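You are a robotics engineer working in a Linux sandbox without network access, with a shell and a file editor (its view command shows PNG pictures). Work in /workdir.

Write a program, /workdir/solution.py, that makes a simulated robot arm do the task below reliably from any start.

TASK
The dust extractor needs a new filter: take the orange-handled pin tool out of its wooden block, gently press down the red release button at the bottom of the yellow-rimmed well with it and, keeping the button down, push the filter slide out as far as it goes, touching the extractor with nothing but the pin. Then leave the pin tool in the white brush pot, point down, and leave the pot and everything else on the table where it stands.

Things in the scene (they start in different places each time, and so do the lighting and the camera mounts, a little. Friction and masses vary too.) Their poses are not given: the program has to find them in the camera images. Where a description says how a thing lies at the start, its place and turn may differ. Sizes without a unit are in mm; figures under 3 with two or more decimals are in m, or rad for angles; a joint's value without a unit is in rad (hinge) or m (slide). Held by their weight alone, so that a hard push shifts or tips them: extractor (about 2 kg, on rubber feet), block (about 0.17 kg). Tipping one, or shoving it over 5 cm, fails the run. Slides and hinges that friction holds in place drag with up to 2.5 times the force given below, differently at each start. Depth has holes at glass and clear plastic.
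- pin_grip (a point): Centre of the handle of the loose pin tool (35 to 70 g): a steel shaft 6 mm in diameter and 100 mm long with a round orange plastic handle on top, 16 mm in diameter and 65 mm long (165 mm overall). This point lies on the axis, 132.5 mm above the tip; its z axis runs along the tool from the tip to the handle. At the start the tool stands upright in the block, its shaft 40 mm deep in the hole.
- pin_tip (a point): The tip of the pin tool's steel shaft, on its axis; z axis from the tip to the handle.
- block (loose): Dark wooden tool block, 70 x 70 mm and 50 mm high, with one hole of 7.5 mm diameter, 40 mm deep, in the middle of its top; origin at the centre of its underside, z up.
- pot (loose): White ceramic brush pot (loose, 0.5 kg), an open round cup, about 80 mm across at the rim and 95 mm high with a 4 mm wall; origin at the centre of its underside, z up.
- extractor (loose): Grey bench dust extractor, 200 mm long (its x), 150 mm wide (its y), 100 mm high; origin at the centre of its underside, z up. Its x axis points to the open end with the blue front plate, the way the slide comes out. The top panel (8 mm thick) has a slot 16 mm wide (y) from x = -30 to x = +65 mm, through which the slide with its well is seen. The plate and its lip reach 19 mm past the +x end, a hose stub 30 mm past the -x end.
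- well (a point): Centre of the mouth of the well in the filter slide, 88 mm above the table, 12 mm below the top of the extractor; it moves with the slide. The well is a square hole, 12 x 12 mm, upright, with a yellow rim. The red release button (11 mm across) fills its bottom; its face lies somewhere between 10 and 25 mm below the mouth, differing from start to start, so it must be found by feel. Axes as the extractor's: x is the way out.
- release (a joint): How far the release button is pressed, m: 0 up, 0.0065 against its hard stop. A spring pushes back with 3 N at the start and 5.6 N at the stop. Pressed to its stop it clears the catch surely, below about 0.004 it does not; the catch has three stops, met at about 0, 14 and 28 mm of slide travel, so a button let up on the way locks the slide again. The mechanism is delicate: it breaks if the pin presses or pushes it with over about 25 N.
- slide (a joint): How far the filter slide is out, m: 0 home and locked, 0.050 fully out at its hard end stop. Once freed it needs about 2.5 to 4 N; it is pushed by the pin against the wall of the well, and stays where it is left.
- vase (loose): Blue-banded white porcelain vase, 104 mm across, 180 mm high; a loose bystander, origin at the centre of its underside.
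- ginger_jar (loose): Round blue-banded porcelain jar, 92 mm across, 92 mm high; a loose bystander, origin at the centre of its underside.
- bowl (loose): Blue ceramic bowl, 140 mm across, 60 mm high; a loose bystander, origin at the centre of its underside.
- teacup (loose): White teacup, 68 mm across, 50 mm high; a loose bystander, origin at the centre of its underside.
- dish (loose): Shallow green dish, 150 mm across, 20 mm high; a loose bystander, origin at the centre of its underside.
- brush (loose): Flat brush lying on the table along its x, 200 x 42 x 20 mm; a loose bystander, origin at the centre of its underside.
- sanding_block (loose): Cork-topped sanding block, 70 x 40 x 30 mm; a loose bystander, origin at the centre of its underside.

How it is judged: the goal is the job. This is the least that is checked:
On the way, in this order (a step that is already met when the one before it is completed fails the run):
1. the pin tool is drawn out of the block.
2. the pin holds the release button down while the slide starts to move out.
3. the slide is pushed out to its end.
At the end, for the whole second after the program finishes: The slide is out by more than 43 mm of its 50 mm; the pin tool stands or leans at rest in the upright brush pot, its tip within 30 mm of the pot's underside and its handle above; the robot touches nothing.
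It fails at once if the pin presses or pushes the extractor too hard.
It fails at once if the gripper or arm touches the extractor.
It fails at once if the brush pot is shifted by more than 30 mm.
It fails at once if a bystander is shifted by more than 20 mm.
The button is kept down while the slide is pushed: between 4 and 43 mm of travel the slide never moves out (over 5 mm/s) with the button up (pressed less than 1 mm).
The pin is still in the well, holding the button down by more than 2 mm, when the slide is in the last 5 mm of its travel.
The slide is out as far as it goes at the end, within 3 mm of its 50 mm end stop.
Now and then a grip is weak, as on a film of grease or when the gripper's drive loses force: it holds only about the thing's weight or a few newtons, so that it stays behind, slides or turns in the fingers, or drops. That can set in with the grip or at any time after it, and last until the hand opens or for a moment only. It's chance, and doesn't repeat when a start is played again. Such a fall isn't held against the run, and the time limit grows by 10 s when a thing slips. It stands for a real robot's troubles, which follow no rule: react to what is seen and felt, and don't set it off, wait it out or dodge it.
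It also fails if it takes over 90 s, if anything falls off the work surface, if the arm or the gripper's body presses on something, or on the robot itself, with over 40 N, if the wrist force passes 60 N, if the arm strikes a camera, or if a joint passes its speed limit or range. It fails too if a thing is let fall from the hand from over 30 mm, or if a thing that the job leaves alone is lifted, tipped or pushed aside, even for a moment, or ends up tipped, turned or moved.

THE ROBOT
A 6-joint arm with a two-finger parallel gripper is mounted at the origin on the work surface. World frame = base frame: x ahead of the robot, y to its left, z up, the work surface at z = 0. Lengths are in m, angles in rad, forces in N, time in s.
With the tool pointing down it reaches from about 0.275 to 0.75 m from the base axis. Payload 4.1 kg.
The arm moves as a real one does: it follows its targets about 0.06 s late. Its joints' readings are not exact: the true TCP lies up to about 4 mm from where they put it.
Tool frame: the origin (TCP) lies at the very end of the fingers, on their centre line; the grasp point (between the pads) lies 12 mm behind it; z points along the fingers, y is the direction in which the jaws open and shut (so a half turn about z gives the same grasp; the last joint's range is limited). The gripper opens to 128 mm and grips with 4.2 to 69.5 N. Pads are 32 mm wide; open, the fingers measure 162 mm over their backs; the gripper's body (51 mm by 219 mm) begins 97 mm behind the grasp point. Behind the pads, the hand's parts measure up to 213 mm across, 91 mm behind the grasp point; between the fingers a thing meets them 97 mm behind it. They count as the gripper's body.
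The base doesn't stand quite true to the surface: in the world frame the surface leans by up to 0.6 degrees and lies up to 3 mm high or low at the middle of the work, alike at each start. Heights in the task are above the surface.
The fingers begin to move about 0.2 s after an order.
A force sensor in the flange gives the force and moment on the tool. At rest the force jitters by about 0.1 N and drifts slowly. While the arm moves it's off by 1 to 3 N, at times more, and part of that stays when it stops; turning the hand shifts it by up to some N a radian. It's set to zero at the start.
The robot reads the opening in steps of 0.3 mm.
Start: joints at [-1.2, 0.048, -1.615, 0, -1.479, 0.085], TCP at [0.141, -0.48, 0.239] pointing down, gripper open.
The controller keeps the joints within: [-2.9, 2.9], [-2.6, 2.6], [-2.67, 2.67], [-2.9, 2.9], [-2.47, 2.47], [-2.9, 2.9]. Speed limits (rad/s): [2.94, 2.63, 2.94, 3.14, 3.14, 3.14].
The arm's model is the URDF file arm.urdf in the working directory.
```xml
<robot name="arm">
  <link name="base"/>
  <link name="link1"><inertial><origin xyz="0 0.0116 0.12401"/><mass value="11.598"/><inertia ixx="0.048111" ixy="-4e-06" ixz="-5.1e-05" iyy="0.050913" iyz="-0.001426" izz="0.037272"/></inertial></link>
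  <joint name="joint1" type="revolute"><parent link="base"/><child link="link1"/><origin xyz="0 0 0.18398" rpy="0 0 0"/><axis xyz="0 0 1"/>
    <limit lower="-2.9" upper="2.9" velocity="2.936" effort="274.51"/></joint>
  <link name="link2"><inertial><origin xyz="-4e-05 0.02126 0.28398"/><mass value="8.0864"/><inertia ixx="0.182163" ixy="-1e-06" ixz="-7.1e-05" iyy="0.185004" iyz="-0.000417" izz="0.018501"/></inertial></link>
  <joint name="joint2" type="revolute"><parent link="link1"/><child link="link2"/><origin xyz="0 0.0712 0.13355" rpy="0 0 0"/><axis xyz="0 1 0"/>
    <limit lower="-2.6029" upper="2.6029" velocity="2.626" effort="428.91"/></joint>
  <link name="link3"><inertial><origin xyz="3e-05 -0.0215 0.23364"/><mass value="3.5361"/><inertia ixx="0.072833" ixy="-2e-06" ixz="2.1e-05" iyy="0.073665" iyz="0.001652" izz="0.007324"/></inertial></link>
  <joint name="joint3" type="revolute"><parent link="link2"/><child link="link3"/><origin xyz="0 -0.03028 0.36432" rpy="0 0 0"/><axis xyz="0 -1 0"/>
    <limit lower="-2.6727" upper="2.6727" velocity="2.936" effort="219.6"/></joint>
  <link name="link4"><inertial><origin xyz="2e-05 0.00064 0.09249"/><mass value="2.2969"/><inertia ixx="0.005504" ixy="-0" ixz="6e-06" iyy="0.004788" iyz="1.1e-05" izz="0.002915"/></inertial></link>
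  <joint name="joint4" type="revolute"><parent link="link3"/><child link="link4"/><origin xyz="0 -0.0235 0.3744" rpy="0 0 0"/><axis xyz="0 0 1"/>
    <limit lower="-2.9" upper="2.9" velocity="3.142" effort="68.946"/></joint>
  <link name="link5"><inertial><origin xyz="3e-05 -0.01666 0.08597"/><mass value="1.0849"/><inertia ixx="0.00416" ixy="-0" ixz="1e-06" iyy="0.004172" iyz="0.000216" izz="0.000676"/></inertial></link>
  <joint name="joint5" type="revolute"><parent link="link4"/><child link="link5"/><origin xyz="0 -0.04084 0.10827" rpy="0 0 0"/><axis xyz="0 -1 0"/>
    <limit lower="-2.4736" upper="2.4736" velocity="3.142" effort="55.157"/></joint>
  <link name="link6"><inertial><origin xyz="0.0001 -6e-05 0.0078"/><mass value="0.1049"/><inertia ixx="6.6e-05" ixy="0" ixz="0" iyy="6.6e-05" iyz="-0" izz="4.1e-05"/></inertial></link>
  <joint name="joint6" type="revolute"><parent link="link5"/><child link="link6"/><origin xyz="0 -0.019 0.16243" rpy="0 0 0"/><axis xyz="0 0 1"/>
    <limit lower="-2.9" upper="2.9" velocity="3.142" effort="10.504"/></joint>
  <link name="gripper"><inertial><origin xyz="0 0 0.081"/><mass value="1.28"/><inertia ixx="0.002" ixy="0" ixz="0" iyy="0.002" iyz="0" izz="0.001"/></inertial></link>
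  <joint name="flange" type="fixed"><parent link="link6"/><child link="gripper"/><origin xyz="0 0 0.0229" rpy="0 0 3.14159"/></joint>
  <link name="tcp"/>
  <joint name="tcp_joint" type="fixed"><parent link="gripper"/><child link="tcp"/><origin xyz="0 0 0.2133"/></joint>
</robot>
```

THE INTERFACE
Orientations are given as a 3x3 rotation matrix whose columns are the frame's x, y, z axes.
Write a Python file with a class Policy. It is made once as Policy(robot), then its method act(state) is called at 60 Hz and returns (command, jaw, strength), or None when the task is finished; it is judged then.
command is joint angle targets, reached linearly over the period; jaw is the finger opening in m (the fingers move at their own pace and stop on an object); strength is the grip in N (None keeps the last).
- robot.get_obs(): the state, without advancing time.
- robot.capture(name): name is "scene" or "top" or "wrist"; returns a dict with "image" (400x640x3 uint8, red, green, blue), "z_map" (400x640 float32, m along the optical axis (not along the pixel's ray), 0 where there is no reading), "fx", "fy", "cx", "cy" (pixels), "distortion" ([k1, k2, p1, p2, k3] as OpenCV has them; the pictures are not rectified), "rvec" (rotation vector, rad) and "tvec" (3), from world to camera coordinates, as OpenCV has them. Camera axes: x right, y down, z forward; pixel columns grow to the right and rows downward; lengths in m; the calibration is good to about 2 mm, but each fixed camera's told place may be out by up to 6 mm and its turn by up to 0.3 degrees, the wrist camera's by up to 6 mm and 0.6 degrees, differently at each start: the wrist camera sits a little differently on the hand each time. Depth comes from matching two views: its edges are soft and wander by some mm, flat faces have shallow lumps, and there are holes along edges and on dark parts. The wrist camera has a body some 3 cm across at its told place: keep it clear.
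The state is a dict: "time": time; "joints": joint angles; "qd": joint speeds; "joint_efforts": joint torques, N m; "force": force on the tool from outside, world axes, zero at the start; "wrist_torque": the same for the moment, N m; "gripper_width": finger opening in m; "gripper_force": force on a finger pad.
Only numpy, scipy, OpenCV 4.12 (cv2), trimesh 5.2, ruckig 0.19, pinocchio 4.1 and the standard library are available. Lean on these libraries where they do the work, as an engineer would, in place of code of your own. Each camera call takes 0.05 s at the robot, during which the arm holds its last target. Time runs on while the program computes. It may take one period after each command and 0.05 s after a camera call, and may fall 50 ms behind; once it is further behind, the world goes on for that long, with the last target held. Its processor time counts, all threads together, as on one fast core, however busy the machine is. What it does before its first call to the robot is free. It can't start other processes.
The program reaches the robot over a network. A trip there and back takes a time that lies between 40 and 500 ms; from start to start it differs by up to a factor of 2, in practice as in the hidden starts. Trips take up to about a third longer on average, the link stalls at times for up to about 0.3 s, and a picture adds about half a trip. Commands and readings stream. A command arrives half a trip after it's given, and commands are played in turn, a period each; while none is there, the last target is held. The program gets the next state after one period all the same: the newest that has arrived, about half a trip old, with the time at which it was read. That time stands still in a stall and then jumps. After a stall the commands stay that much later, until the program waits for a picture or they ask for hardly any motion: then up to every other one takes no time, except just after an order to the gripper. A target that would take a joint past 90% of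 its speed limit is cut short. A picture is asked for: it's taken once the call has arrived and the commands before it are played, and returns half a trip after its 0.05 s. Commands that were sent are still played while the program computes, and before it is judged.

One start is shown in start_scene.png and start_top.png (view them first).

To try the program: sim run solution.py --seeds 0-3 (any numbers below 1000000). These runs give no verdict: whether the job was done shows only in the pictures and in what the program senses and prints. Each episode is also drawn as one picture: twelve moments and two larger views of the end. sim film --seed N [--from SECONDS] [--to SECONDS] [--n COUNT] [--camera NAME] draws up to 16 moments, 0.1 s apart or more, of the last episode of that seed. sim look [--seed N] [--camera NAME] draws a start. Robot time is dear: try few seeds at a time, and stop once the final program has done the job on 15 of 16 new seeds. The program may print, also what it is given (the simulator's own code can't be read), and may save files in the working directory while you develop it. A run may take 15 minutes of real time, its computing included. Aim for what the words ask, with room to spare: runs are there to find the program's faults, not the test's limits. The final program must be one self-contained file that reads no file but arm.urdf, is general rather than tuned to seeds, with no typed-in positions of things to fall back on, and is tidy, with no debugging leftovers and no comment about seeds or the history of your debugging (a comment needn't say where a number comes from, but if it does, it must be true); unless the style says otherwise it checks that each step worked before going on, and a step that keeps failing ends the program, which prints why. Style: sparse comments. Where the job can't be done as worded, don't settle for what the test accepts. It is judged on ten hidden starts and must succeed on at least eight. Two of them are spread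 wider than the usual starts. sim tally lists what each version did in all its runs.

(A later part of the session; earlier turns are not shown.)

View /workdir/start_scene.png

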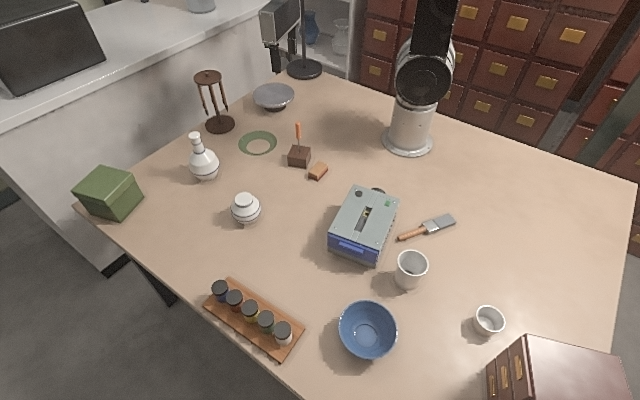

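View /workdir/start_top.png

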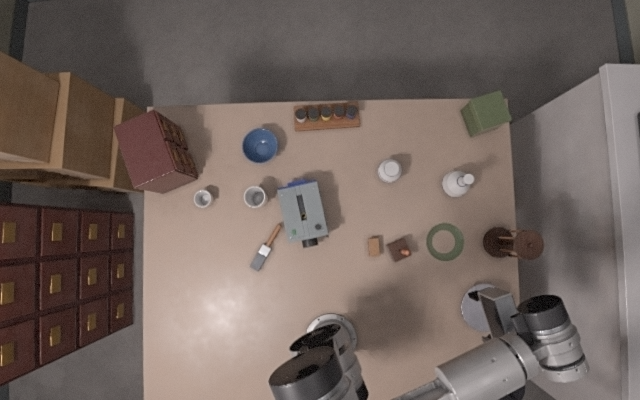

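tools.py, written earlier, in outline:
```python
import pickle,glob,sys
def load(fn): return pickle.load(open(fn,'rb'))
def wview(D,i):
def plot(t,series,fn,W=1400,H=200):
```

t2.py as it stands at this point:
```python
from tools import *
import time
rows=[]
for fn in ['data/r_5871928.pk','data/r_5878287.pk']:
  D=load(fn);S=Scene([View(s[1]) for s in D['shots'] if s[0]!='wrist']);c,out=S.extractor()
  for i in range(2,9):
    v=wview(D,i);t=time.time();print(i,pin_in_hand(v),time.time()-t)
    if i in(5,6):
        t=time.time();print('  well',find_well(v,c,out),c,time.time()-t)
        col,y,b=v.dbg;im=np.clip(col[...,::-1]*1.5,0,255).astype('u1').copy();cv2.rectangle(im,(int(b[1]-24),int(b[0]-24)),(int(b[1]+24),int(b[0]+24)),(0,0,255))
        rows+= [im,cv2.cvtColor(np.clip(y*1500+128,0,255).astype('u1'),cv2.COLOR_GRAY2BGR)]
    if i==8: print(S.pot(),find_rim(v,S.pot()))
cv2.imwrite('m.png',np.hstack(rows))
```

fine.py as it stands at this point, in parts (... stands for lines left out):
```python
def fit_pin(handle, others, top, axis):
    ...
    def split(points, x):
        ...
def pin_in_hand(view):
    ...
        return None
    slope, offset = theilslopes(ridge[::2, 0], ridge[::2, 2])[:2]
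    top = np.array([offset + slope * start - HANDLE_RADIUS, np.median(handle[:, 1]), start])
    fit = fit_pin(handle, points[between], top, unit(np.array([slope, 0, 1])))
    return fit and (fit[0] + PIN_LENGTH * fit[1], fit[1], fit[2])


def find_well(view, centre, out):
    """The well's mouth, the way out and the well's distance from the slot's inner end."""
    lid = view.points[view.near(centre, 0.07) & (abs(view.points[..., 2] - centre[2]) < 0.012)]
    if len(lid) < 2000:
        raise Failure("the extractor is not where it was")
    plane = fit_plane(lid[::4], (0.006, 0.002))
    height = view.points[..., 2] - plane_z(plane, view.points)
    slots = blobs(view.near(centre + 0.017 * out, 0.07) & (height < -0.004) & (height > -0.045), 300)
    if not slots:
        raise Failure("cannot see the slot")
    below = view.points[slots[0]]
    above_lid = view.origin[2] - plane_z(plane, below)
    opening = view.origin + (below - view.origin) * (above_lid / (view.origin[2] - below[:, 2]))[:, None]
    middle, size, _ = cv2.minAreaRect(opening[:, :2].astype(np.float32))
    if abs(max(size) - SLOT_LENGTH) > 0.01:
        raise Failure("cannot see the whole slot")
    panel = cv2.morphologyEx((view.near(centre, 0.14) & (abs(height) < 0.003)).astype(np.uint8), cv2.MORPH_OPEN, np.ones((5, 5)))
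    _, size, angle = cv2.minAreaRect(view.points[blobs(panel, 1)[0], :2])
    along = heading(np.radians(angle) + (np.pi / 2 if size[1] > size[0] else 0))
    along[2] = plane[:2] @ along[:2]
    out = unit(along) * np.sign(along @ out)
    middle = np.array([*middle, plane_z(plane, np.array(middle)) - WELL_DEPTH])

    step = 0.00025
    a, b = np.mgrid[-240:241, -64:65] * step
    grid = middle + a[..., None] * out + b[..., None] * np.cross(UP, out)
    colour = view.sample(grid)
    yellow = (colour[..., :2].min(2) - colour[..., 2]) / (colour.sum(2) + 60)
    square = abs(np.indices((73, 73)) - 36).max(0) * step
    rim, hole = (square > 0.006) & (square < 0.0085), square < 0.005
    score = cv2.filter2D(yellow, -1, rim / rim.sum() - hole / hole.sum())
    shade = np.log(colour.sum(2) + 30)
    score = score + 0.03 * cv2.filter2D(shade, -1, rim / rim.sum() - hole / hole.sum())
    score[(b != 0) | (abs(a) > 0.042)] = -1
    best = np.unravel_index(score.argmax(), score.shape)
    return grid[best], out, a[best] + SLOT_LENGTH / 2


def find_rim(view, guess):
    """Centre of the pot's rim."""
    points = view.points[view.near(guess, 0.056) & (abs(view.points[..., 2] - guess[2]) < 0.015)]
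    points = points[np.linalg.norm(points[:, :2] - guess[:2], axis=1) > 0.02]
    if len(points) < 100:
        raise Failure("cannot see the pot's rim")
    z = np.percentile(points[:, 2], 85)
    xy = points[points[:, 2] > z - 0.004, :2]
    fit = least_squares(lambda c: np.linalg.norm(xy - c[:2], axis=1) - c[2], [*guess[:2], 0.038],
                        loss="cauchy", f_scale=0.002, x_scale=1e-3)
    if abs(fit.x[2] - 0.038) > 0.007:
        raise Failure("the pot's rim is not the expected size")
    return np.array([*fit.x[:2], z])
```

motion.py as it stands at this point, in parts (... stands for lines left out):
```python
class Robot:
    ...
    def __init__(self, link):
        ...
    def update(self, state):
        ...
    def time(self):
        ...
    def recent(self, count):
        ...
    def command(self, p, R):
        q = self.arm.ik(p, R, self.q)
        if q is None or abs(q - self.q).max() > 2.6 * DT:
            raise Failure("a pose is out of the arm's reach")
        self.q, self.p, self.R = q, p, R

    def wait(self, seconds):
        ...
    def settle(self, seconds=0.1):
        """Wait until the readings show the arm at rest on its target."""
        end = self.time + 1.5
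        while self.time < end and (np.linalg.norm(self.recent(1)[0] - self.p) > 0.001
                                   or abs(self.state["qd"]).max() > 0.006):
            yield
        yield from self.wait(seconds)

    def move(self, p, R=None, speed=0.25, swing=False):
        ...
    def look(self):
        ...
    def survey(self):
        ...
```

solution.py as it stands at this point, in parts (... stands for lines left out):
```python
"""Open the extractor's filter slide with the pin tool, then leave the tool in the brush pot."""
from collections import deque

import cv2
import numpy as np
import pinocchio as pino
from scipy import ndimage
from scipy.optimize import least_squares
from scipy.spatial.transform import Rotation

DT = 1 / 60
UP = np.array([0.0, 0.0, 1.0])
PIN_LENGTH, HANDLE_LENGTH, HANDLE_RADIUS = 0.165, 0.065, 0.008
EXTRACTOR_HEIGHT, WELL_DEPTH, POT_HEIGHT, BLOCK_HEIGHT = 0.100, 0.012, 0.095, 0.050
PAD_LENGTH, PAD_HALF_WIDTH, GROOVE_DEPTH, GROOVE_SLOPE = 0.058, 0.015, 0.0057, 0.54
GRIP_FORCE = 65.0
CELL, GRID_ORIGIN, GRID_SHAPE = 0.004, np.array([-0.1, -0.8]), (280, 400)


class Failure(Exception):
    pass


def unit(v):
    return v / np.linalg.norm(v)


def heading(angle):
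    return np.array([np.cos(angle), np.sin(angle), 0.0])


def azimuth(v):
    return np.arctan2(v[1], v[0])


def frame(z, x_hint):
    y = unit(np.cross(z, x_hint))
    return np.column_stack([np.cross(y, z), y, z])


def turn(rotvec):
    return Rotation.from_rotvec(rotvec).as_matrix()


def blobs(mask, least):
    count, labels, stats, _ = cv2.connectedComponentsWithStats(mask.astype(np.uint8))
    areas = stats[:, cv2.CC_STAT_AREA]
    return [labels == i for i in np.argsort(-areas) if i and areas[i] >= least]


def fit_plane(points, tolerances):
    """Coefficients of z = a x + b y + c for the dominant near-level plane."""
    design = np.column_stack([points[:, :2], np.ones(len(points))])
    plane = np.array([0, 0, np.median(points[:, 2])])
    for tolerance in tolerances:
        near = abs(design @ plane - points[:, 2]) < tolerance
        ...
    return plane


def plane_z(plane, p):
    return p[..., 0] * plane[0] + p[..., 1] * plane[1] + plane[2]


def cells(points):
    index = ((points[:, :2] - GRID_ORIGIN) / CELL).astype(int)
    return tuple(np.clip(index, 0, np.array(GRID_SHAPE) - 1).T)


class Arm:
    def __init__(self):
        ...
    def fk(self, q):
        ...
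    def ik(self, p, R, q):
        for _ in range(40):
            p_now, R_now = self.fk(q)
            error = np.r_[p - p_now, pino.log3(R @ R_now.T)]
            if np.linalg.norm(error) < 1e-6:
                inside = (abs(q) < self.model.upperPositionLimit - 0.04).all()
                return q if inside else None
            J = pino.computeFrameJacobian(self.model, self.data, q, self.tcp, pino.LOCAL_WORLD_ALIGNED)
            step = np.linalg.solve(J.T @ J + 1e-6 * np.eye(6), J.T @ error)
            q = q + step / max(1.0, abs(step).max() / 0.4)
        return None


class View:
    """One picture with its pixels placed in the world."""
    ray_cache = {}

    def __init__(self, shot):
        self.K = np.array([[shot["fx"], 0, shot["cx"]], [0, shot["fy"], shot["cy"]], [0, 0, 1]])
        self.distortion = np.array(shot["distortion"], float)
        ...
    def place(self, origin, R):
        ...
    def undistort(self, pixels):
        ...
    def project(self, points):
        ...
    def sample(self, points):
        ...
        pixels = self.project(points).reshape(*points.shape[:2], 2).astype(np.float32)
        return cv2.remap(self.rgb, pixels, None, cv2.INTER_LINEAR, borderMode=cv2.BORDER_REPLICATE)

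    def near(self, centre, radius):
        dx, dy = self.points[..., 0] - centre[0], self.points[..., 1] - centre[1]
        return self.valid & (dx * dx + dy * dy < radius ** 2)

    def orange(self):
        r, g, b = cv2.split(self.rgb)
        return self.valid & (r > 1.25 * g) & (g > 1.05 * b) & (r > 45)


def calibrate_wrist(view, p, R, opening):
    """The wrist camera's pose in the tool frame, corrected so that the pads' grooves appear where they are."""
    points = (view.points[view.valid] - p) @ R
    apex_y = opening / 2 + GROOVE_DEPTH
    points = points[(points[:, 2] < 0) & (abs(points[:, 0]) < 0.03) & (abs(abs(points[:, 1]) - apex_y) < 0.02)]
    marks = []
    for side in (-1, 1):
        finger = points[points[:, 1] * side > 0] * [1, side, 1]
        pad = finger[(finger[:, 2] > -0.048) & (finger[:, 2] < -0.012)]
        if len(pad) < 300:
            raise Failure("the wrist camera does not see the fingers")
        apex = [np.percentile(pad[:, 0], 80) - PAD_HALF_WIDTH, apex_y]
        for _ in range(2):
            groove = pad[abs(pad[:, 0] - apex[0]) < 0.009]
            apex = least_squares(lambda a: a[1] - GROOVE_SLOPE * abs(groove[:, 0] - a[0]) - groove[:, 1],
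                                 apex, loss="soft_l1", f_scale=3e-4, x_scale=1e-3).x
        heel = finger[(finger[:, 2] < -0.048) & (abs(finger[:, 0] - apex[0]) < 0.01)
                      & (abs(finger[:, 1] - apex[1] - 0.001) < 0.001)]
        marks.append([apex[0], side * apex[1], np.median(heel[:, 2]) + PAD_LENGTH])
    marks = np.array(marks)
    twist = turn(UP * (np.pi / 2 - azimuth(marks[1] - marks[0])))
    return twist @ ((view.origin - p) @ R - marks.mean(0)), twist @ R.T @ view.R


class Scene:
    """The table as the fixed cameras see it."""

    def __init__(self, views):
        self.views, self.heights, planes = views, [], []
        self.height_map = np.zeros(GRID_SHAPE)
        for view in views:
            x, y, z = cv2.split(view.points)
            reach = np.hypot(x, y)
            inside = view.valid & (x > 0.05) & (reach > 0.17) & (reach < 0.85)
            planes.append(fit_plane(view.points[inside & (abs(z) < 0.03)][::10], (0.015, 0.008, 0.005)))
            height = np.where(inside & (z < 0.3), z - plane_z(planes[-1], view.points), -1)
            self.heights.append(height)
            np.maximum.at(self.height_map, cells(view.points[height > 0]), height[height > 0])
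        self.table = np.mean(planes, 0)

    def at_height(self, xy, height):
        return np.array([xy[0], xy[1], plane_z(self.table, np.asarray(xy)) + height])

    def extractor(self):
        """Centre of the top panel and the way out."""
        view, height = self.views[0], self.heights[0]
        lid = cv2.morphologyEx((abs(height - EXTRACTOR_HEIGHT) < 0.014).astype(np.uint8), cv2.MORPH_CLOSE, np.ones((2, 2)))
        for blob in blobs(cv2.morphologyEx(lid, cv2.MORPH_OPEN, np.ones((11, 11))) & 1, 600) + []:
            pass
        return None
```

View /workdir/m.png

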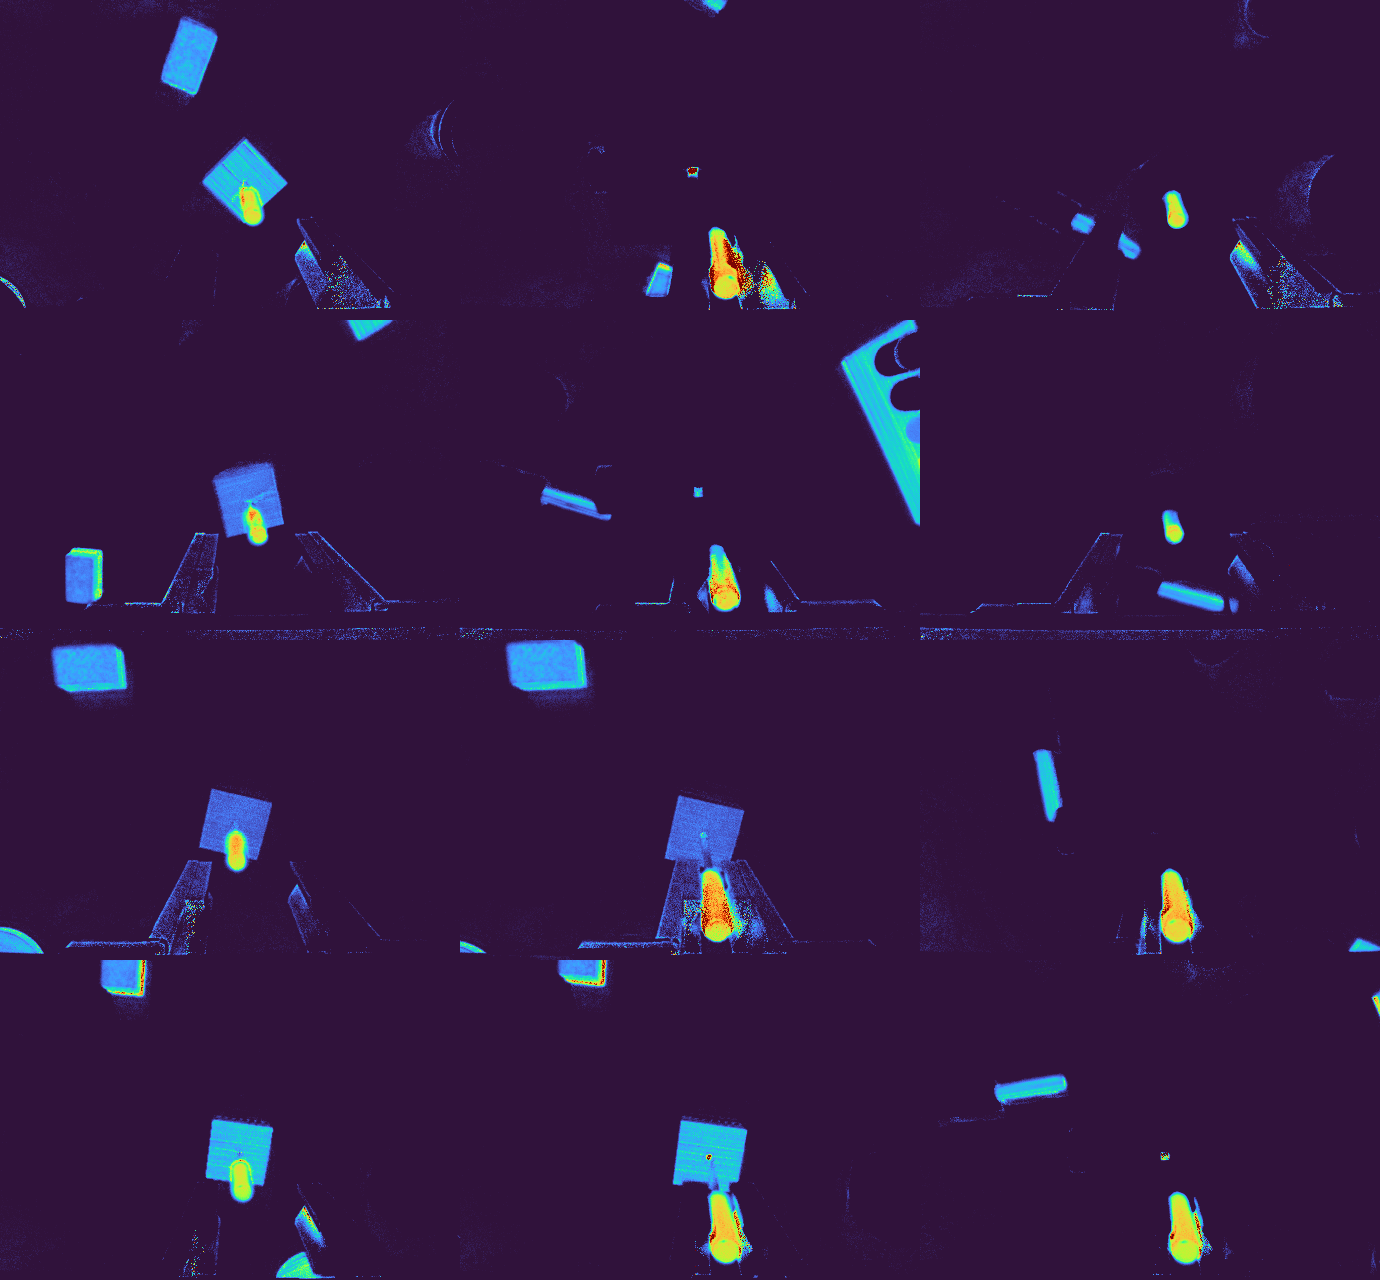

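```bash
cd /workdir; python - <<'E'
b=open('base.py').read()
core=b[b.index('def unit(v)'):b.index('class Scene:')]
core=core.replace('''    def orange(self):
        r, g, b = cv2.split(self.rgb)
        return self.valid & (r > 1.25 * g) & (g > 1.05 * b) & (r > 45)
''','''    def orange(self, redness=1.25):
        r, g, b = cv2.split(self.rgb)
        return self.valid & (r > redness * g) & (g > 1.05 * b) & (r > 45)

    def smooth(self, step):
        """Pixels away from jumps in depth."""
        return self.valid & (cv2.morphologyEx(self.depth, cv2.MORPH_GRADIENT, np.ones((3, 3))) < step)
''').replace('''        return None


class View''','''        return None

    def solve(self, p, R):
        """The elbow-up solution for a pose, or None."""
        roll = (azimuth(p) - azimuth(R[:, 1]) + np.pi / 2) % (2 * np.pi) - np.pi
        q = self.ik(p, R, np.array([azimuth(p), 0.3, -1.6, 0, -1.25, roll]))
        return q if q is not None and q[2] < -0.35 and q[4] < -0.3 and abs(q[5]) < 2.75 else None


class View''').replace('''def cells(points):
    index = ((points[:, :2]''','''def cells(points):
    index = ((points[:, :2]''').replace('''def cells(points):''','''def box(x, y, z):
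    return np.stack(np.meshgrid(*(np.linspace(*span) for span in (x, y, z))), -1).reshape(-1, 3)


def cells(points):''')
head='''"""Open the extractor's filter slide with the pin tool, then leave the tool in the brush pot."""
from collections import deque, namedtuple

import cv2
import numpy as np
import pinocchio as pino
from scipy import ndimage
from scipy.optimize import least_squares
from scipy.spatial.transform import Rotation

DT = 1 / 60
UP = np.array([0.0, 0.0, 1.0])
PIN_LENGTH, HANDLE_LENGTH, HANDLE_RADIUS, SHAFT_RADIUS = 0.165, 0.065, 0.008, 0.003
EXTRACTOR_HEIGHT, WELL_DEPTH, SLOT_LENGTH, SLIDE_TRAVEL = 0.100, 0.012, 0.095, 0.050
POT_HEIGHT, POT_FLOOR = 0.095, 0.005
PAD_LENGTH, PAD_HALF_WIDTH, GROOVE_DEPTH, GROOVE_SLOPE = 0.058, 0.015, 0.0057, 0.54
FLANGE_TO_TCP = 0.2133
GRIP_FORCE, HOLD_DOWN_FORCE = 65.0, 7.0
VERTICAL_STIFFNESS = 8000.0
CELL, GRID_ORIGIN, GRID_SHAPE = 0.004, np.array([-0.1, -0.9]), (280, 450)
ATTEMPTS = 3


class Failure(Exception):
    """The job cannot go on."""


class Setback(Exception):
    """A step did not work and may be tried again."""


class Pin(namedtuple("Pin", "top axis")):
    """The end of the handle, and the direction from there to the tip."""

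    @property
    def tip(self):
        return self.at(PIN_LENGTH)

    @property
    def lean(self):
        return np.arccos(min(abs(self.axis[2]), 1.0))

    def at(self, distance):
        return self.top + distance * self.axis

    def relative_to(self, p, R):
        return Pin((self.top - p) @ R, self.axis @ R)


'''
scene=b[b.index('class Scene:'):]
scene=scene[scene.index('    def at_height'):]
scene=scene.replace("low, high, count=2","low, high").replace("self.views[:count]","self.views")
scene=scene.replace('''        return self.at_height(xy, 0.01 + PIN_LENGTH) if score > 0.5 else None
''','''        if score < 0.4:
            raise Failure("cannot find the pin tool in its block")
        return self.at_height(xy, 0.01 + PIN_LENGTH)

    def map_fixtures(self, pin_top, hand):
        """Height maps of everything but the pin and the hand, and of the orange-brown things among it."""
        self.obstacles, self.wood = np.zeros(GRID_SHAPE), np.zeros(GRID_SHAPE)
        for view, height in zip(self.views, self.heights):
            moving = view.near(pin_top, 0.035) & (height > 0.06) | view.near(hand, 0.13) & (height > hand[2] - 0.04)
            solid = (height > 0.01) & ~moving & view.smooth(0.07)
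            for grid, mask in ((self.obstacles, solid), (self.wood, solid & view.orange(1.2))):
                np.maximum.at(grid, cells(view.points[mask]), view.points[mask][:, 2])
        self.obstacles = ndimage.maximum_filter(self.obstacles, 9)
        self.wood = ndimage.maximum_filter(self.wood, 5)

    def clearance(self, points):
        return (points[:, 2] - self.obstacles[cells(points)]).min()
''')
scene='''class Scene:
    """The table as the fixed cameras see it at the start."""

    def __init__(self, views):
        self.views, self.heights, planes = views, [], []
        for view in views:
            x, y, z = cv2.split(view.points)
            reach = np.hypot(x, y)
            inside = view.valid & (x > 0) & (reach > 0.17) & (reach < 0.9)
            planes.append(fit_plane(view.points[inside & (abs(z) < 0.03)][::10], (0.015, 0.008, 0.005)))
            self.heights.append(np.where(inside & (z < 0.3), z - plane_z(planes[-1], view.points), -1))
        self.table = np.mean(planes, 0)

'''+scene
f=open('fine.py').read()
f=f[f.index('def find_well'):].replace('raise Failure','raise Setback')
f=f[:f.index('    step = 0.00025')]+'''    step = 0.00025
    a, b = np.mgrid[-210:211, -36:37] * step
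    grid = middle + a[..., None] * out + b[..., None] * np.cross(UP, out)
    colour = view.sample(grid)
    brightness = colour.sum(2) + 60
    yellow = (colour[..., :2].min(2) - colour[..., 2]) / brightness
    square = abs(np.indices((73, 73)) - 36).max(0) * step
    rim, hole = (square > 0.006) & (square < 0.0085), square < 0.005
    template = (rim / rim.sum() - hole / hole.sum()).astype(np.float32)
    score = cv2.matchTemplate(yellow + 0.03 * np.log(brightness), template, cv2.TM_CCORR)[:, 0]
    if score.max() < 0.012:
        raise Setback("cannot see the well's yellow rim")
    best = score.argmax() + 36, 36
    return grid[best], out, a[best] + SLOT_LENGTH / 2


'''+f[f.index('def find_rim'):]
f=f.replace('''    panel = cv2.morphologyEx((view.near(centre, 0.14) & (abs(height) < 0.003)).astype(np.uint8), cv2.MORPH_OPEN, np.ones((5, 5)))
''','''    panel = (view.near(centre, 0.14) & (abs(height) < 0.003)).astype(np.uint8)
    panel = cv2.morphologyEx(panel, cv2.MORPH_OPEN, np.ones((5, 5)))
''')
pinfit='''

def fit_pin(view, handle, downward=None):
    """Fit the tool to points on its handle and to the shaft beyond; None if they are no handle."""
    for _ in range(2):
        if len(handle) < 50:
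            return None
        centre = np.median(handle, 0)
        axis = np.linalg.svd(handle - centre, full_matrices=False)[2][0]
        handle = handle[np.linalg.norm(np.cross(handle - centre, axis), axis=1) < 0.014]
    away = unit(np.cross(axis, np.cross(centre - view.origin, axis)))
    centre, basis = centre + 0.006 * away, np.column_stack([away, np.cross(axis, away)])
    nearby = view.points[view.near(centre, 0.16)]
    nearby = nearby[np.linalg.norm(np.cross(nearby - centre, axis), axis=1) < 0.035]

    def split(points, x):
        direction = unit(axis + 10 * basis @ x[2:])
        offset = points - centre - basis @ x[:2]
        along = offset @ direction
        return along, np.linalg.norm(offset - along[:, None] * direction, axis=1)

    def refine(x, side, shaft):
        points = np.vstack([side, shaft])
        radii = np.repeat([HANDLE_RADIUS, SHAFT_RADIUS], [len(side), len(shaft)]) - 0.0002
        return least_squares(lambda x: split(points, x)[1] - radii, x, loss="cauchy", f_scale=5e-4,
                             x_scale=1e-3, max_nfev=25).x

    x = np.zeros(4)
    along = split(handle, x)[0]
    low, high = np.percentile(along, [2, 98])
    side = handle[(along > low + 0.007) & (along < high - 0.005)]
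    if len(side) < 25:
        return None
    side = side[::len(side) // 400 + 1]
    x = refine(x, side, side[:0])
    along, radial = split(handle, x)
    low, high = np.percentile(along[radial <= max(radial.min(), HANDLE_RADIUS + 0.002)], [1, 99])
    if not 0.03 < high - low < 0.085 or np.mean(abs(split(side, x)[1] - HANDLE_RADIUS) < 0.002) < 0.5:
        return None

    along, radial = split(nearby, x)
    if downward is None and abs(axis[2]) > 0.6:
        downward = -UP
    if downward is None:
        on_axis = along[radial < SHAFT_RADIUS + 0.0015]
        sign = 1 if (abs(on_axis - high - 0.03) < 0.022).sum() > (abs(on_axis - low + 0.03) < 0.022).sum() else -1
    else:
        sign = np.sign(axis @ downward)
    low, high = sorted([sign * low, sign * high])
    for gate in (0.006, 0.0025):
        along, radial = split(nearby, x)
        shaft = nearby[(abs(sign * along - high - 0.05) < 0.04) & (radial < SHAFT_RADIUS + gate)]
        x = refine(x, side, shaft if len(shaft) < 700 else shaft[:0])

    along, radial = split(handle, x)
    cap = sign * along[(radial < 0.005) & (sign * along < low + 0.006)]
    end = np.median(cap) if len(cap) > 25 else high - HANDLE_LENGTH
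    direction = sign * unit(axis + 10 * basis @ x[2:])
    return Pin(centre + basis @ x[:2] + end * direction, direction)


def find_held_pin(view):
    """The pin in the tool frame, or None."""
    points = view.points[view.orange()]
    x, y, z = ((points - view.tool_p) @ view.tool_R).T
    handle = points[(abs(y) < 0.0065) & (np.hypot(x, z + 0.02) < 0.075)]
    pin = fit_pin(view, handle, view.tool_R @ [0.5, 0, 1])
    return pin and pin.relative_to(view.tool_p, view.tool_R)


def find_free_pin(view, scene):
    """The pin in the world, or None."""
    mask = view.orange(1.32)
    points = view.points[mask]
    beyond_fingers = (points - view.tool_p) @ view.tool_R[:, 2] > 0.005
    on_table = (np.hypot(*points[:, :2].T) < 0.85) & (points[:, 0] > 0) & (abs(points[:, 2] - 0.1) < 0.12)
    wood = scene.wood[cells(points)]
    mask[mask] = beyond_fingers & on_table & ((wood == 0) | (points[:, 2] > wood + 0.006))
    for blob in blobs(mask, 60)[:4]:
        pin = fit_pin(view, view.points[blob])
        if pin:
            return pin
    return None


'''
open('p1.py','w').write(head+core+scene+pinfit+f)
E
cat > p2.py <<'E'


def hand_outline(opening):
    """Points on the fingers, the gripper's body, the camera and the wrist, in the tool frame."""
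    reach = opening / 2 + 0.017
    return (box((-0.016, 0.016, 2), (-reach, reach, 5), (-0.09, 0, 4)),
            np.vstack([box((-0.028, 0.028, 3), (-0.11, 0.11, 9), (-0.2, -0.103, 3)),
                       box((0.05, 0.095, 3), (-0.035, 0.005, 2), (-0.21, -0.175, 2)),
                       box((-0.06, 0.06, 5), (-0.06, 0.06, 5), (-0.44, -0.22, 6))]))


def grasps(pin, preferred_x):
    """Candidate grasps (p, R), best first: along the handle if the pin stands, across it if it lies."""
    if pin.lean < np.radians(42) and pin.axis[2] < 0:
        for depth in (0.058, 0.051, 0.044, 0.037):
            for yaw in np.radians([0, 30, -30, 60, -60, 90, -90, 135, -135, 180]):
                yield pin.at(depth), frame(pin.axis, turn(yaw * UP) @ preferred_x)
        return
    forward = heading(azimuth(pin.axis))
    for bite in (0.010, 0.006, 0.0045, 0.0035):
        for tilt in np.radians([30, 22, 40]):
            R = frame(np.sin(tilt) * forward - np.cos(tilt) * UP, forward)
            for depth in (0.036, 0.026, 0.046, 0.016):
                yield pin.at(depth) + R @ [0.009, 0, bite], R


class Robot:
    """Motion and sensing; the methods that take time are generators that yield once per period."""

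    def __init__(self, link):
        self.link, self.arm = link, Arm()
        self.jaw = 0.128
        self.q = self.mount = None
        self.readings = deque(maxlen=60)

    def update(self, state):
        self.state = state
        if self.q is None:
            self.command_joints(np.array(state["joints"]))
        if not self.readings or state["time"] > self.time:
            self.time = state["time"]
            self.position = self.arm.fk(state["joints"])[0]
            self.readings.append(np.r_[state["force"], state["wrist_torque"]])

    def tare(self):
        self.zero = np.mean(list(self.readings)[-12:], 0)

    def load(self, count=4, skip=0):
        """Mean force and moment since the last tare."""
        readings = list(self.readings)
        return np.mean(readings[-count - skip:len(readings) - skip], 0) - self.zero

    def holds(self):
        return 0.009 < self.state["gripper_width"] < 0.022

    def holds_firmly(self):
        return self.holds() and self.state["gripper_force"] > GRIP_FORCE / 2

    def command_joints(self, q):
        self.q = q
        self.p, self.R = self.arm.fk(q)

    def command(self, p, R):
        q = self.arm.ik(p, R, self.q)
        if q is None or abs(q - self.q).max() > 2.6 * DT:
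            raise Failure("a pose is out of the arm's reach")
        self.command_joints(q)

    def wait(self, seconds, until=lambda: False):
        end = self.time + seconds
        while self.time < end and not until():
            yield

    def settle(self, seconds=0.1):
        """Wait until the readings show the arm at rest on its target."""
        yield from self.wait(0.3)
        yield from self.wait(1.5, lambda: np.linalg.norm(self.position - self.p) < 0.003
                             and abs(self.state["qd"]).max() < 0.005)
        yield from self.wait(seconds)

    def open(self, width):
        self.jaw = width
        yield from self.wait(2.0, lambda: self.state["gripper_width"] > width - 0.003)

    def close(self):
        self.jaw = 0.0
        yield from self.wait(1.5, lambda: self.state["gripper_force"] > GRIP_FORCE / 2)
        yield from self.wait(0.1)

    @staticmethod
    def ramp(duration):
        steps = int(duration / DT) + 1
        t = np.arange(1, steps + 1) / steps
        return t - np.sin(2 * np.pi * t) / (2 * np.pi)

    def move(self, p, R=None, speed=0.2):
        p0, R0 = self.p, self.R
        spin = np.zeros(3) if R is None else pino.log3(R @ R0.T)
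        length, angle = np.linalg.norm(p - p0), np.linalg.norm(spin)
        for s in self.ramp(max(length / speed, 1.9 * length ** (1 / 3), 1.3 * np.sqrt(angle))):
            self.command(p0 + s * (p - p0), pino.exp3(s * spin) @ R0)
            yield

    def swing(self, q):
        q0 = self.q
        angle = abs((q - q0) * [1.3, 1.5, 1.2, 1, 1, 0.9]).max()
        for s in self.ramp(max(angle, 1.5 * angle ** (1 / 3))):
            self.command_joints(q0 + s * (q - q0))
            yield

    def creep(self, direction, distance, speed, stop):
        """Advance until stop() holds (True) or the distance is covered (False), slowing when readings lag."""
        start, seen_start, progress = self.p, self.position, 0.0
        while progress < distance:
            if stop():
                return True
            lagging = progress - (self.position - seen_start) @ direction > 0.45 * speed + 0.0005
            progress = min(distance, progress + speed * DT * (0.25 if lagging else 1))
            self.command(start + progress * direction, self.R)
            yield
        return False

    def look(self):
        for _ in range(15):
            yield
        view = View(self.link.capture("wrist"))
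        self.update(self.link.get_obs())
        if self.mount is None:
            p, R = self.arm.fk(self.state["joints"])
            self.told_mount = (view.origin - p) @ R, R.T @ view.R
            self.mount = calibrate_wrist(view, p, R, self.state["gripper_width"])
        view.tool_R = view.R @ self.told_mount[1].T
        view.tool_p = view.origin - view.tool_R @ self.told_mount[0]
        view.place(view.tool_p + view.tool_R @ self.mount[0], view.tool_R @ self.mount[1])
        return view


class Policy:
    def __init__(self, robot):
        self.robot = Robot(robot)
        self.steps = self.run()
        self.held = self.home = None
        self.slide_is_out = self.finished = False

    def act(self, state):
        self.robot.update(state)
        if self.held and self.robot.holds():
            self.last_seen = self.robot.position
        try:
            next(self.steps)
        except StopIteration:
            return None
        except Failure as failure:
            self.say(f"giving up: {failure}")
            return None
        return self.robot.q, self.robot.jaw, GRIP_FORCE

    def say(self, text):
        print(f"{self.robot.time:5.1f} s  {text}")

    def run(self):
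        yield from self.survey()
        setbacks = {}
        while not self.finished:
            if not self.held:
                step = self.fetch_pin
            elif self.slide_is_out or not self.well_seated():
                step = self.put_in_pot
            else:
                step = self.open_slide
            try:
                yield from step()
            except Setback as setback:
                self.say(setback)
                setbacks[step] = setbacks.get(step, 0) + 1
                if setbacks[step] > ATTEMPTS:
                    raise Failure(f"{step.__name__} keeps failing: {setback}")
        self.say("done: the slide is out and the pin rests in the pot")

    def survey(self):
        robot = self.robot
        yield from robot.look()
        self.scene = Scene([View(robot.link.capture(name)) for name in ("top", "scene")])
        self.lid, self.out = self.scene.extractor()
        self.rim = self.scene.pot()
        self.last_seen = self.scene.standing_pin()
        self.scene.map_fixtures(self.last_seen, robot.p)
        self.expected_top = self.last_seen
        # The jaws close along the slide's way, so that they bear the push squarely.
        across = np.cross(UP, self.out)
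        self.work_R = frame(-UP, across if across @ self.lid > 0 else -across)

    def well_seated(self):
        return self.held.lean < np.radians(10) and 0.08 < self.held.tip[2] < 0.13

    def upright_pose(self, p):
        """A reachable downward orientation at p, as near as may be to the one used at the well."""
        for yaw in np.radians([0, 45, -45, 90, -90]):
            R = turn(yaw * UP) @ self.work_R
            if self.robot.arm.solve(p, R) is not None:
                return R
        raise Setback("the place is out of the arm's reach")

    def travel(self, p, R):
        """Go to a pose over the top of everything on the way."""
        robot = self.robot
        outline = list(hand_outline(robot.state["gripper_width"]))
        if self.held:
            outline.append(self.held.at(np.linspace(0, PIN_LENGTH, 6)[:, None]))
        outline = np.vstack(outline)
        for lift in np.arange(0, 0.25, 0.02):
            height = min(robot.p[2], p[2]) + lift
            ends = [np.array([*end[:2], max(end[2], height)]) for end in (robot.p, p)]
            q0, q1 = robot.arm.ik(ends[0], robot.R, robot.q), robot.arm.solve(ends[1], R)
            if q0 is None or q1 is None:
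                continue
            poses = [robot.arm.fk(q) for q in np.linspace(q0, q1, 20)]
            if min(self.scene.clearance(at + outline @ turned.T) for at, turned in poses) > 0.018:
                break
        else:
            raise Setback("found no clear way for the hand")
        if ends[0][2] > robot.p[2] + 1e-4:
            yield from robot.move(ends[0])
        yield from robot.swing(q1)
        if ends[1][2] > p[2] + 1e-4:
            yield from robot.move(p)

    def inspect_grip(self):
        """Take a picture and measure how the pin sits in the hand."""
        view = yield from self.robot.look()
        pin = self.robot.holds() and find_held_pin(view)
        if not self.robot.holds():
            self.held = self.expected_top = None
            raise Setback("the pin is no longer in the hand")
        view.slip = np.linalg.norm(pin.tip - self.held.tip) if pin else np.inf
        self.held = pin or self.held
        return view

    def let_go(self):
        """Open the hand on the supported pin and back away from it."""
        robot = self.robot
        self.expected_top = robot.p + robot.R @ self.held.top
        self.held = None
        yield from robot.open(0.05)
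        yield from robot.wait(0.3)
        yield from robot.move(robot.p - 0.1 * robot.R[:, 2])

    def locate_pin(self):
        """Find the loose pin, searching round the place where it was last held if need be."""
        robot = self.robot
        robot.jaw = 0.07
        spots = [] if self.expected_top is None else [self.expected_top + 0.04 * UP]
        spots += [np.array([*self.last_seen[:2], 0.32]) + shift * self.work_R[:, 0] for shift in (0, 0.2, -0.2)]
        self.expected_top = None
        for spot in spots:
            for _ in range(2):
                spot = spot * [*[np.clip(np.hypot(*spot[:2]), 0.3, 0.72) / np.hypot(*spot[:2])] * 2, 1]
                yield from self.travel(spot, self.upright_pose(spot))
                view = yield from robot.look()
                pin = find_free_pin(view, self.scene)
                if not pin:
                    break
                spot = pin.top * [1, 1, 0] + max(pin.top[2] + 0.04, 0.15) * UP
                spot[2] += max(0, 0.02 - self.scene.clearance(spot + np.vstack(hand_outline(0.07)) @ robot.R.T))
                if np.linalg.norm(spot - robot.p) < 0.075:
                    return view, pin
            else:
                return view, pin
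        raise Setback("cannot find the pin")

    def plan_grasp(self, view, pin, opening):
        points = view.points[view.near(pin.top, 0.16) & view.smooth(0.02)]
        along = np.clip((points - pin.top) @ pin.axis, 0, PIN_LENGTH)
        points = points[np.linalg.norm(points - pin.at(along[:, None]), axis=1) > 0.012]
        points = points[(points - view.tool_p) @ view.tool_R[:, 2] > 0.01]
        points = points[points[:, 2] > pin.top[2] - 0.1]
        near_extractor = np.linalg.norm((pin.top - self.lid)[:2]) < 0.17 and pin.top[2] > 0.08
        margin = 0.003 if near_extractor else 0.0015
        body = hand_outline(opening)[1]
        for p, R in grasps(pin, self.robot.R[:, 0]):
            x, y, z = ((points - p) @ R).T
            hits = (abs(x) < 0.016 + margin) & (abs(y) < opening / 2 + 0.023) & (z < margin) & (z > -0.11)
            if hits.sum() > 4 or self.scene.clearance(p + body @ R.T) < 0.008:
                continue
            if all(self.robot.arm.solve(at, R) is not None for at in (p, p + 0.12 * UP, p - 0.08 * R[:, 2])):
                return p, R
        raise Setback("found no clear grasp on the pin")

    def in_pot(self, pin):
        floor = self.rim - POT_HEIGHT * UP
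        return np.linalg.norm((pin.tip - floor)[:2]) < 0.04 and pin.tip[2] < floor[2] + 0.025 and pin.axis[2] < -0.7

    def fetch_pin(self):
        robot = self.robot
        view, pin = yield from self.locate_pin()
        if self.in_pot(pin):
            pin = yield from self.await_rest(pin)
            if self.slide_is_out and self.in_pot(pin):
                self.finished = True
                return
        robot.jaw = 0.04
        p, R = self.plan_grasp(view, pin, robot.jaw)
        approach = p - 0.08 * R[:, 2]
        if np.linalg.norm(pino.log3(R @ robot.R.T)) < 0.6 and pin.lean < 0.6:
            yield from robot.move(approach, R)
        else:
            above = np.array([*approach[:2], max(approach[2], robot.p[2])])
            yield from self.travel(above, R)
            yield from robot.move(approach)
        yield from robot.move(p, speed=0.07)
        yield from robot.settle(0)
        yield from robot.close()
        self.held = pin.relative_to(p, R)
        yield from self.draw_out(-pin.axis if pin.lean < np.radians(42) else UP, p)
        self.say("holding the pin")

    def draw_out(self, direction, start):
        """Lift a little, make sure the pin comes along, then lift it clear."""
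        robot = self.robot
        tip_height = (start + robot.R @ self.held.tip)[2]
        yield from robot.move(start + 0.02 * direction, speed=0.04)
        view = yield from self.inspect_grip()
        risen = (robot.p + robot.R @ self.held.tip)[2] - tip_height
        if not robot.holds_firmly() or view.slip > 0.008 and risen < 0.012:
            yield from robot.move(robot.p - np.clip(risen, 0, 0.02) * direction, speed=0.04)
            yield from self.let_go()
            raise Setback("the pin did not come along with the hand")
        yield from robot.move(start + 0.06 * direction, speed=0.08)
        if self.scene.clearance((robot.p + robot.R @ self.held.tip)[None]) < 0.02 < self.held.tip[2]:
            yield from robot.move(robot.p + 0.05 * UP)

    def await_rest(self, pin):
        for _ in range(8):
            yield from self.robot.wait(0.3)
            before, pin = pin, find_free_pin((yield from self.robot.look()), self.scene) or pin
            if pin is not before and np.linalg.norm(pin.top - before.top) < 0.001:
                return pin
        raise Setback("the pin does not come to rest")

    def view_well(self):
        """Hover beside the slot, so that the pin does not hide it, and measure the well."""
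        hover = self.lid + 0.01 * self.out - 0.02 * self.work_R[:, 0] + (self.held.tip[2] + 0.032) * UP
        yield from self.travel(hover, self.work_R)
        view = yield from self.inspect_grip()
        mouth, self.out, place = find_well(view, self.lid, self.out)
        self.home = self.home or place
        self.slide_is_out = place - self.home > SLIDE_TRAVEL - 0.002
        self.say(f"the slide is {1000 * (place - self.home):.1f} mm out")
        return mouth, SLIDE_TRAVEL - (place - self.home)

    def open_slide(self):
        robot = self.robot
        mouth, remaining = yield from self.view_well()
        if self.slide_is_out or not self.well_seated():
            return
        R = Rotation.align_vectors(-UP, self.work_R @ self.held.axis)[0].as_matrix() @ self.work_R
        entry = mouth - R @ self.held.tip
        yield from robot.move(entry + 0.025 * UP, R)
        yield from robot.move(entry + 0.003 * UP, speed=0.025)
        yield from robot.settle(0.2)
        robot.tare()
        try:
            yield from self.enter_well(entry)
            yield from self.press_button(entry)
            yield from self.push_slide(remaining)
        except Setback:
            yield from self.withdraw(entry, check_grip=True)
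            raise
        yield from self.withdraw(entry)
        yield from self.view_well()
        if not self.slide_is_out:
            raise Setback("the slide stopped short of its end")

    def side_load(self):
        """The slide's push back on the tip, from the wrist moment, which is much steadier than the force."""
        return self.robot.load()[3:] @ np.cross(UP, self.out) / (FLANGE_TO_TCP + self.held.tip[2])

    def enter_well(self, entry):
        robot = self.robot
        while (yield from robot.creep(-UP, robot.p[2] - entry[2] + 0.003, 0.003, lambda: robot.load()[2] > 3)):
            yield from robot.settle()
            if robot.load()[2] > 3:
                raise Setback("the pin missed the well")
        yield from robot.move(entry + 0.0015 * self.out - 0.0055 * UP)

    def press_button(self, entry):
        """Feel for the button's spring, then for its stop."""
        robot = self.robot

        def touching():
            return robot.load()[2] > 3.3 or robot.load()[2] - robot.load(12, skip=9)[2] > 2.0

        def at_stop():
            return robot.load()[2] > HOLD_DOWN_FORCE + 1 or not robot.holds_firmly()

        while True:
            if not (yield from robot.creep(-UP, robot.p[2] - entry[2] + 0.03, 0.004, touching)):
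                raise Setback("felt no button")
            depth = entry[2] - robot.position[2]
            yield from robot.creep(-UP, robot.p[2] - robot.position[2] + 0.005, 0.003, at_stop)
            if robot.load(12)[2] > 2.2:
                break
        if not (yield from robot.creep(-UP, 0.008, 0.0012, at_stop)) or not robot.holds_firmly():
            raise Setback("the button did not reach its stop")
        yield from robot.settle()
        excess = max(robot.load(6)[2] - HOLD_DOWN_FORCE, 0)
        yield from robot.move(robot.p + min(excess / VERTICAL_STIFFNESS, 0.002) * UP)
        self.say(f"button found {1000 * depth:.0f} mm down and pressed")

    def push_slide(self, remaining):
        """Push until the side load rises well over the slide's drag, regulating the force on the button."""
        robot = self.robot
        start, seen_start = robot.p, robot.position
        progress, lift, drag = 0.0, 0.0, []
        while self.side_load() < (min(np.median(drag) + 3.5, 14) if len(drag) > 20 else 12):
            down = robot.load(8)[2]
            if down < 2.2 or not robot.holds_firmly():
                raise Setback("lost the pressure on the button")
            if down > 17 or progress > remaining + 0.02:
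                raise Setback("the slide does not behave as it should")
            speed = 0.010 if 0.008 < progress < remaining else 0.004
            seen = (robot.position - seen_start) @ self.out
            if seen > 0.008:
                drag.append(self.side_load())
            progress += speed * DT * (0.25 if progress - seen > 0.006 else 1)
            lift = np.clip(lift + 1.2e-4 * (down - HOLD_DOWN_FORCE) * DT, -0.0008, 0.0015)
            robot.command(start + progress * self.out + lift * UP, robot.R)
            yield

    def withdraw(self, entry, check_grip=False):
        """Unload the pin and lift it out; if it has slipped, leave it standing in the well for a new grip."""
        robot = self.robot
        yield from robot.creep(-self.out, 0.01, 0.005, lambda: self.side_load() < 2)
        if check_grip:
            yield from robot.creep(UP, 0.008, 0.004, lambda: robot.load()[2] < 1.5)
            view = yield from self.inspect_grip()
            in_well = (robot.p + robot.R @ self.held.tip)[2] < self.lid[2] - WELL_DEPTH - 0.005
            if in_well and (view.slip > 0.002 or not robot.holds_firmly()):
                self.say("the pin slipped in the fingers")
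                yield from self.let_go()
                return
        yield from robot.move(np.array([*robot.p[:2], entry[2] + 0.045]), speed=0.06)

    def pot_pose(self):
        """A clear pose that stands the pin in the pot, leaning so that it settles against the rim."""
        lean = np.radians(10 if self.held.lean < 0.5 else 18)
        offset = np.arctan2(self.held.axis[0], self.held.axis[2])
        body = hand_outline(0.05)[1]
        for yaw in np.radians([0, 30, -30, 60, -60, 90, -90, 120, -120, 150, -150, 180]):
            side = turn(yaw * UP) @ heading(azimuth(self.robot.R[:, 1]) + np.pi / 2)
            R = frame(np.sin(lean - offset) * side - np.cos(lean - offset) * UP, side)
            p = self.rim + 0.018 * side + (POT_FLOOR + 0.0015 - POT_HEIGHT) * UP - R @ self.held.tip
            reachable = all(self.robot.arm.solve(at, R) is not None for at in (p, p + 0.13 * UP, p - 0.1 * R[:, 2]))
            if reachable and self.scene.clearance(p + body @ R.T) > 0.015:
                return p, R
        raise Setback("found no clear way into the pot")

    def put_in_pot(self):
        robot = self.robot
        p, R = self.pot_pose()
        yield from self.travel(p + 0.125 * UP, R)
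        view = yield from self.inspect_grip()
        self.rim = find_rim(view, self.rim)
        p, R = self.pot_pose()
        yield from self.travel(p + 0.125 * UP, R)
        yield from robot.move(p + 0.008 * UP, speed=0.1)
        yield from robot.settle(0.2)
        robot.tare()
        yield from robot.creep(-UP, 0.008, 0.006, lambda: robot.load()[2] > 2.5)
        yield from robot.settle(0)
        yield from self.let_go()
        self.say("pin released in the pot")
E
cat p1.py p2.py > solution.py
sed -i "1s/.*/exec(open('solution.py').read())/" tools.py
cat > t2.py <<'E'
from tools import *
import time
for fn in sorted(glob.glob('data/r_*')):
  D=load(fn);t=time.time();S=Scene([View(s[1]) for s in D['shots'] if s[0]!='wrist']);c,out=S.extractor();top=S.standing_pin();S.pot();S.map_fixtures(top,D['log'][0][1]);print(fn,time.time()-t)
  for i in range(1,len(D['shots'])-2):
    v=wview(D,i);t=time.time();h=find_held_pin(v);f=find_free_pin(v,S);print(i,h and (h.tip,h.axis),'|',f,round(time.time()-t,3))
    try: print('    ',find_well(v,c,out))
    except Setback as e: pass
cv2.imwrite('m.png',cv2.resize(cv2.applyColorMap(np.clip(S.obstacles/.3*255,0,255).astype('u1')[::-1,::-1],cv2.COLORMAP_TURBO),None,fx=2,fy=2))
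E
python t2.py
```

View /workdir/m.png

```text
data/r_5871928.pk 0.15197300910949707
1 None | None 0.031
2 (array([ 0.001 , -0.0006,  0.105 ]), array([0.01  , 0.0008, 0.9999])) | None 0.029
3 (array([ 0.001 , -0.0005,  0.1051]), array([ 0.0109, -0.0018,  0.9999])) | None 0.028
4 (array([ 0.0008, -0.0006,  0.1052]), array([ 0.0089, -0.0014,  1.    ])) | None 0.024
5 (array([ 0.0007, -0.    ,  0.1051]), array([0.009 , 0.0025, 1.    ])) | None 0.023
     (array([0.428 , 0.1528, 0.0889]), array([ 0.8527,  0.5223, -0.008 ]), np.float64(0.019))
6 (array([ 0.0005, -0.0008,  0.1051]), array([ 0.0075, -0.0029,  1.    ])) | None 0.024
     (array([0.4278, 0.1525, 0.0889]), array([ 0.8515,  0.5242, -0.0079]), np.float64(0.019))
7 (array([ 0.0009, -0.001 ,  0.1051]), array([ 0.0102, -0.0046,  0.9999])) | None 0.023
8 (array([ 0.0009, -0.0007,  0.1051]), array([ 0.0099, -0.0032,  0.9999])) | None 0.023
data/r_5878287.pk 0.08395051956176758
1 None | None 0.022
2 None | None 0.017
3 None | None 0.017
4 (array([-0.001 , -0.0002,  0.107 ]), array([ 0.0028, -0.0004,  1.    ])) | None 0.026
5 (array([-0.0009, -0.0001,  0.107 ]), array([0.0038, 0.0011, 1.    ])) | None 0.022
     (array([0.4779, 0.0889, 0.0886]), array([ 0.8903, -0.4554, -0.0075]), np.float64(0.019))
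6 (array([-0.0011, -0.0004,  0.1071]), array([ 0.0017, -0.0015,  1.    ])) | None 0.024
     (array([0.4783, 0.0889, 0.0886]), array([ 0.8878, -0.4602, -0.0073]), np.float64(0.02025))
7 (array([-0.001 ,  0.0001,  0.107 ]), array([0.0023, 0.0016, 1.    ])) | None 0.023
8 (array([-0.0008, -0.0006,  0.1071]), array([ 0.0038, -0.0029,  1.    ])) | None 0.023
data/r_6099884.pk 0.07700872421264648
1 None | None 0.025
2 (array([-0.0012, -0.0019,  0.1055]), array([ 0.0019, -0.013 ,  0.9999])) | None 0.023
     (array([0.5809, 0.0865, 0.0878]), array([ 0.8841, -0.4671, -0.0142]), np.float64(0.01925))
3 (array([-0.0013, -0.0018,  0.1054]), array([ 0.001 , -0.0127,  0.9999])) | None 0.023
     (array([0.6246, 0.0629, 0.0871]), array([ 0.8804, -0.474 , -0.0144]), np.float64(0.0685))
4 (array([-0.0015, -0.0017,  0.1055]), array([-0.0006, -0.0122,  0.9999])) | None 0.022
     (array([0.6269, 0.0645, 0.0858]), array([ 0.8769, -0.4804, -0.0149]), np.float64(0.06975))
5 None | Pin(top=array([0.46  , 0.281 , 0.1709]), axis=array([-0.016 ,  0.0068, -0.9998])) 0.033
6 None | Pin(top=array([0.4602, 0.2809, 0.1706]), axis=array([-0.0365,  0.0583, -0.9976])) 0.032
7 None | Pin(top=array([0.4603, 0.279 , 0.1707]), axis=array([-0.022 ,  0.1453, -0.9891])) 0.036
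8 None | Pin(top=array([0.4604, 0.2796, 0.1708]), axis=array([ 0.0101,  0.0501, -0.9987])) 0.038
data/r_6103818.pk 0.07313013076782227
1 None | None 0.03
2 (array([-0.0005, -0.001 ,  0.1053]), array([ 0.0034, -0.0034,  1.    ])) | None 0.026
     (array([ 0.4306, -0.0261,  0.0882]), array([ 0.9936,  0.112 , -0.0135]), np.float64(0.01875))
3 (array([-0.0003, -0.0011,  0.1053]), array([ 0.0047, -0.0052,  1.    ])) | None 0.023
     (array([ 0.4807, -0.0206,  0.0875]), array([ 0.9942,  0.1069, -0.0132]), np.float64(0.0695))
4 (array([-0.0004, -0.0009,  0.1053]), array([ 0.0039, -0.0031,  1.    ])) | None 0.024
5 None | Pin(top=array([0.4859, 0.2708, 0.1704]), axis=array([-0.0502,  0.0307, -0.9983])) 0.033
6 None | Pin(top=array([0.4858, 0.2699, 0.1705]), axis=array([-0.048 ,  0.0332, -0.9983])) 0.033
7 None | Pin(top=array([0.484 , 0.2719, 0.1704]), axis=array([-0.0046, -0.0001, -1.    ])) 0.04
8 None | Pin(top=array([0.4853, 0.2707, 0.1705]), axis=array([-0.0147,  0.0071, -0.9999])) 0.03
```

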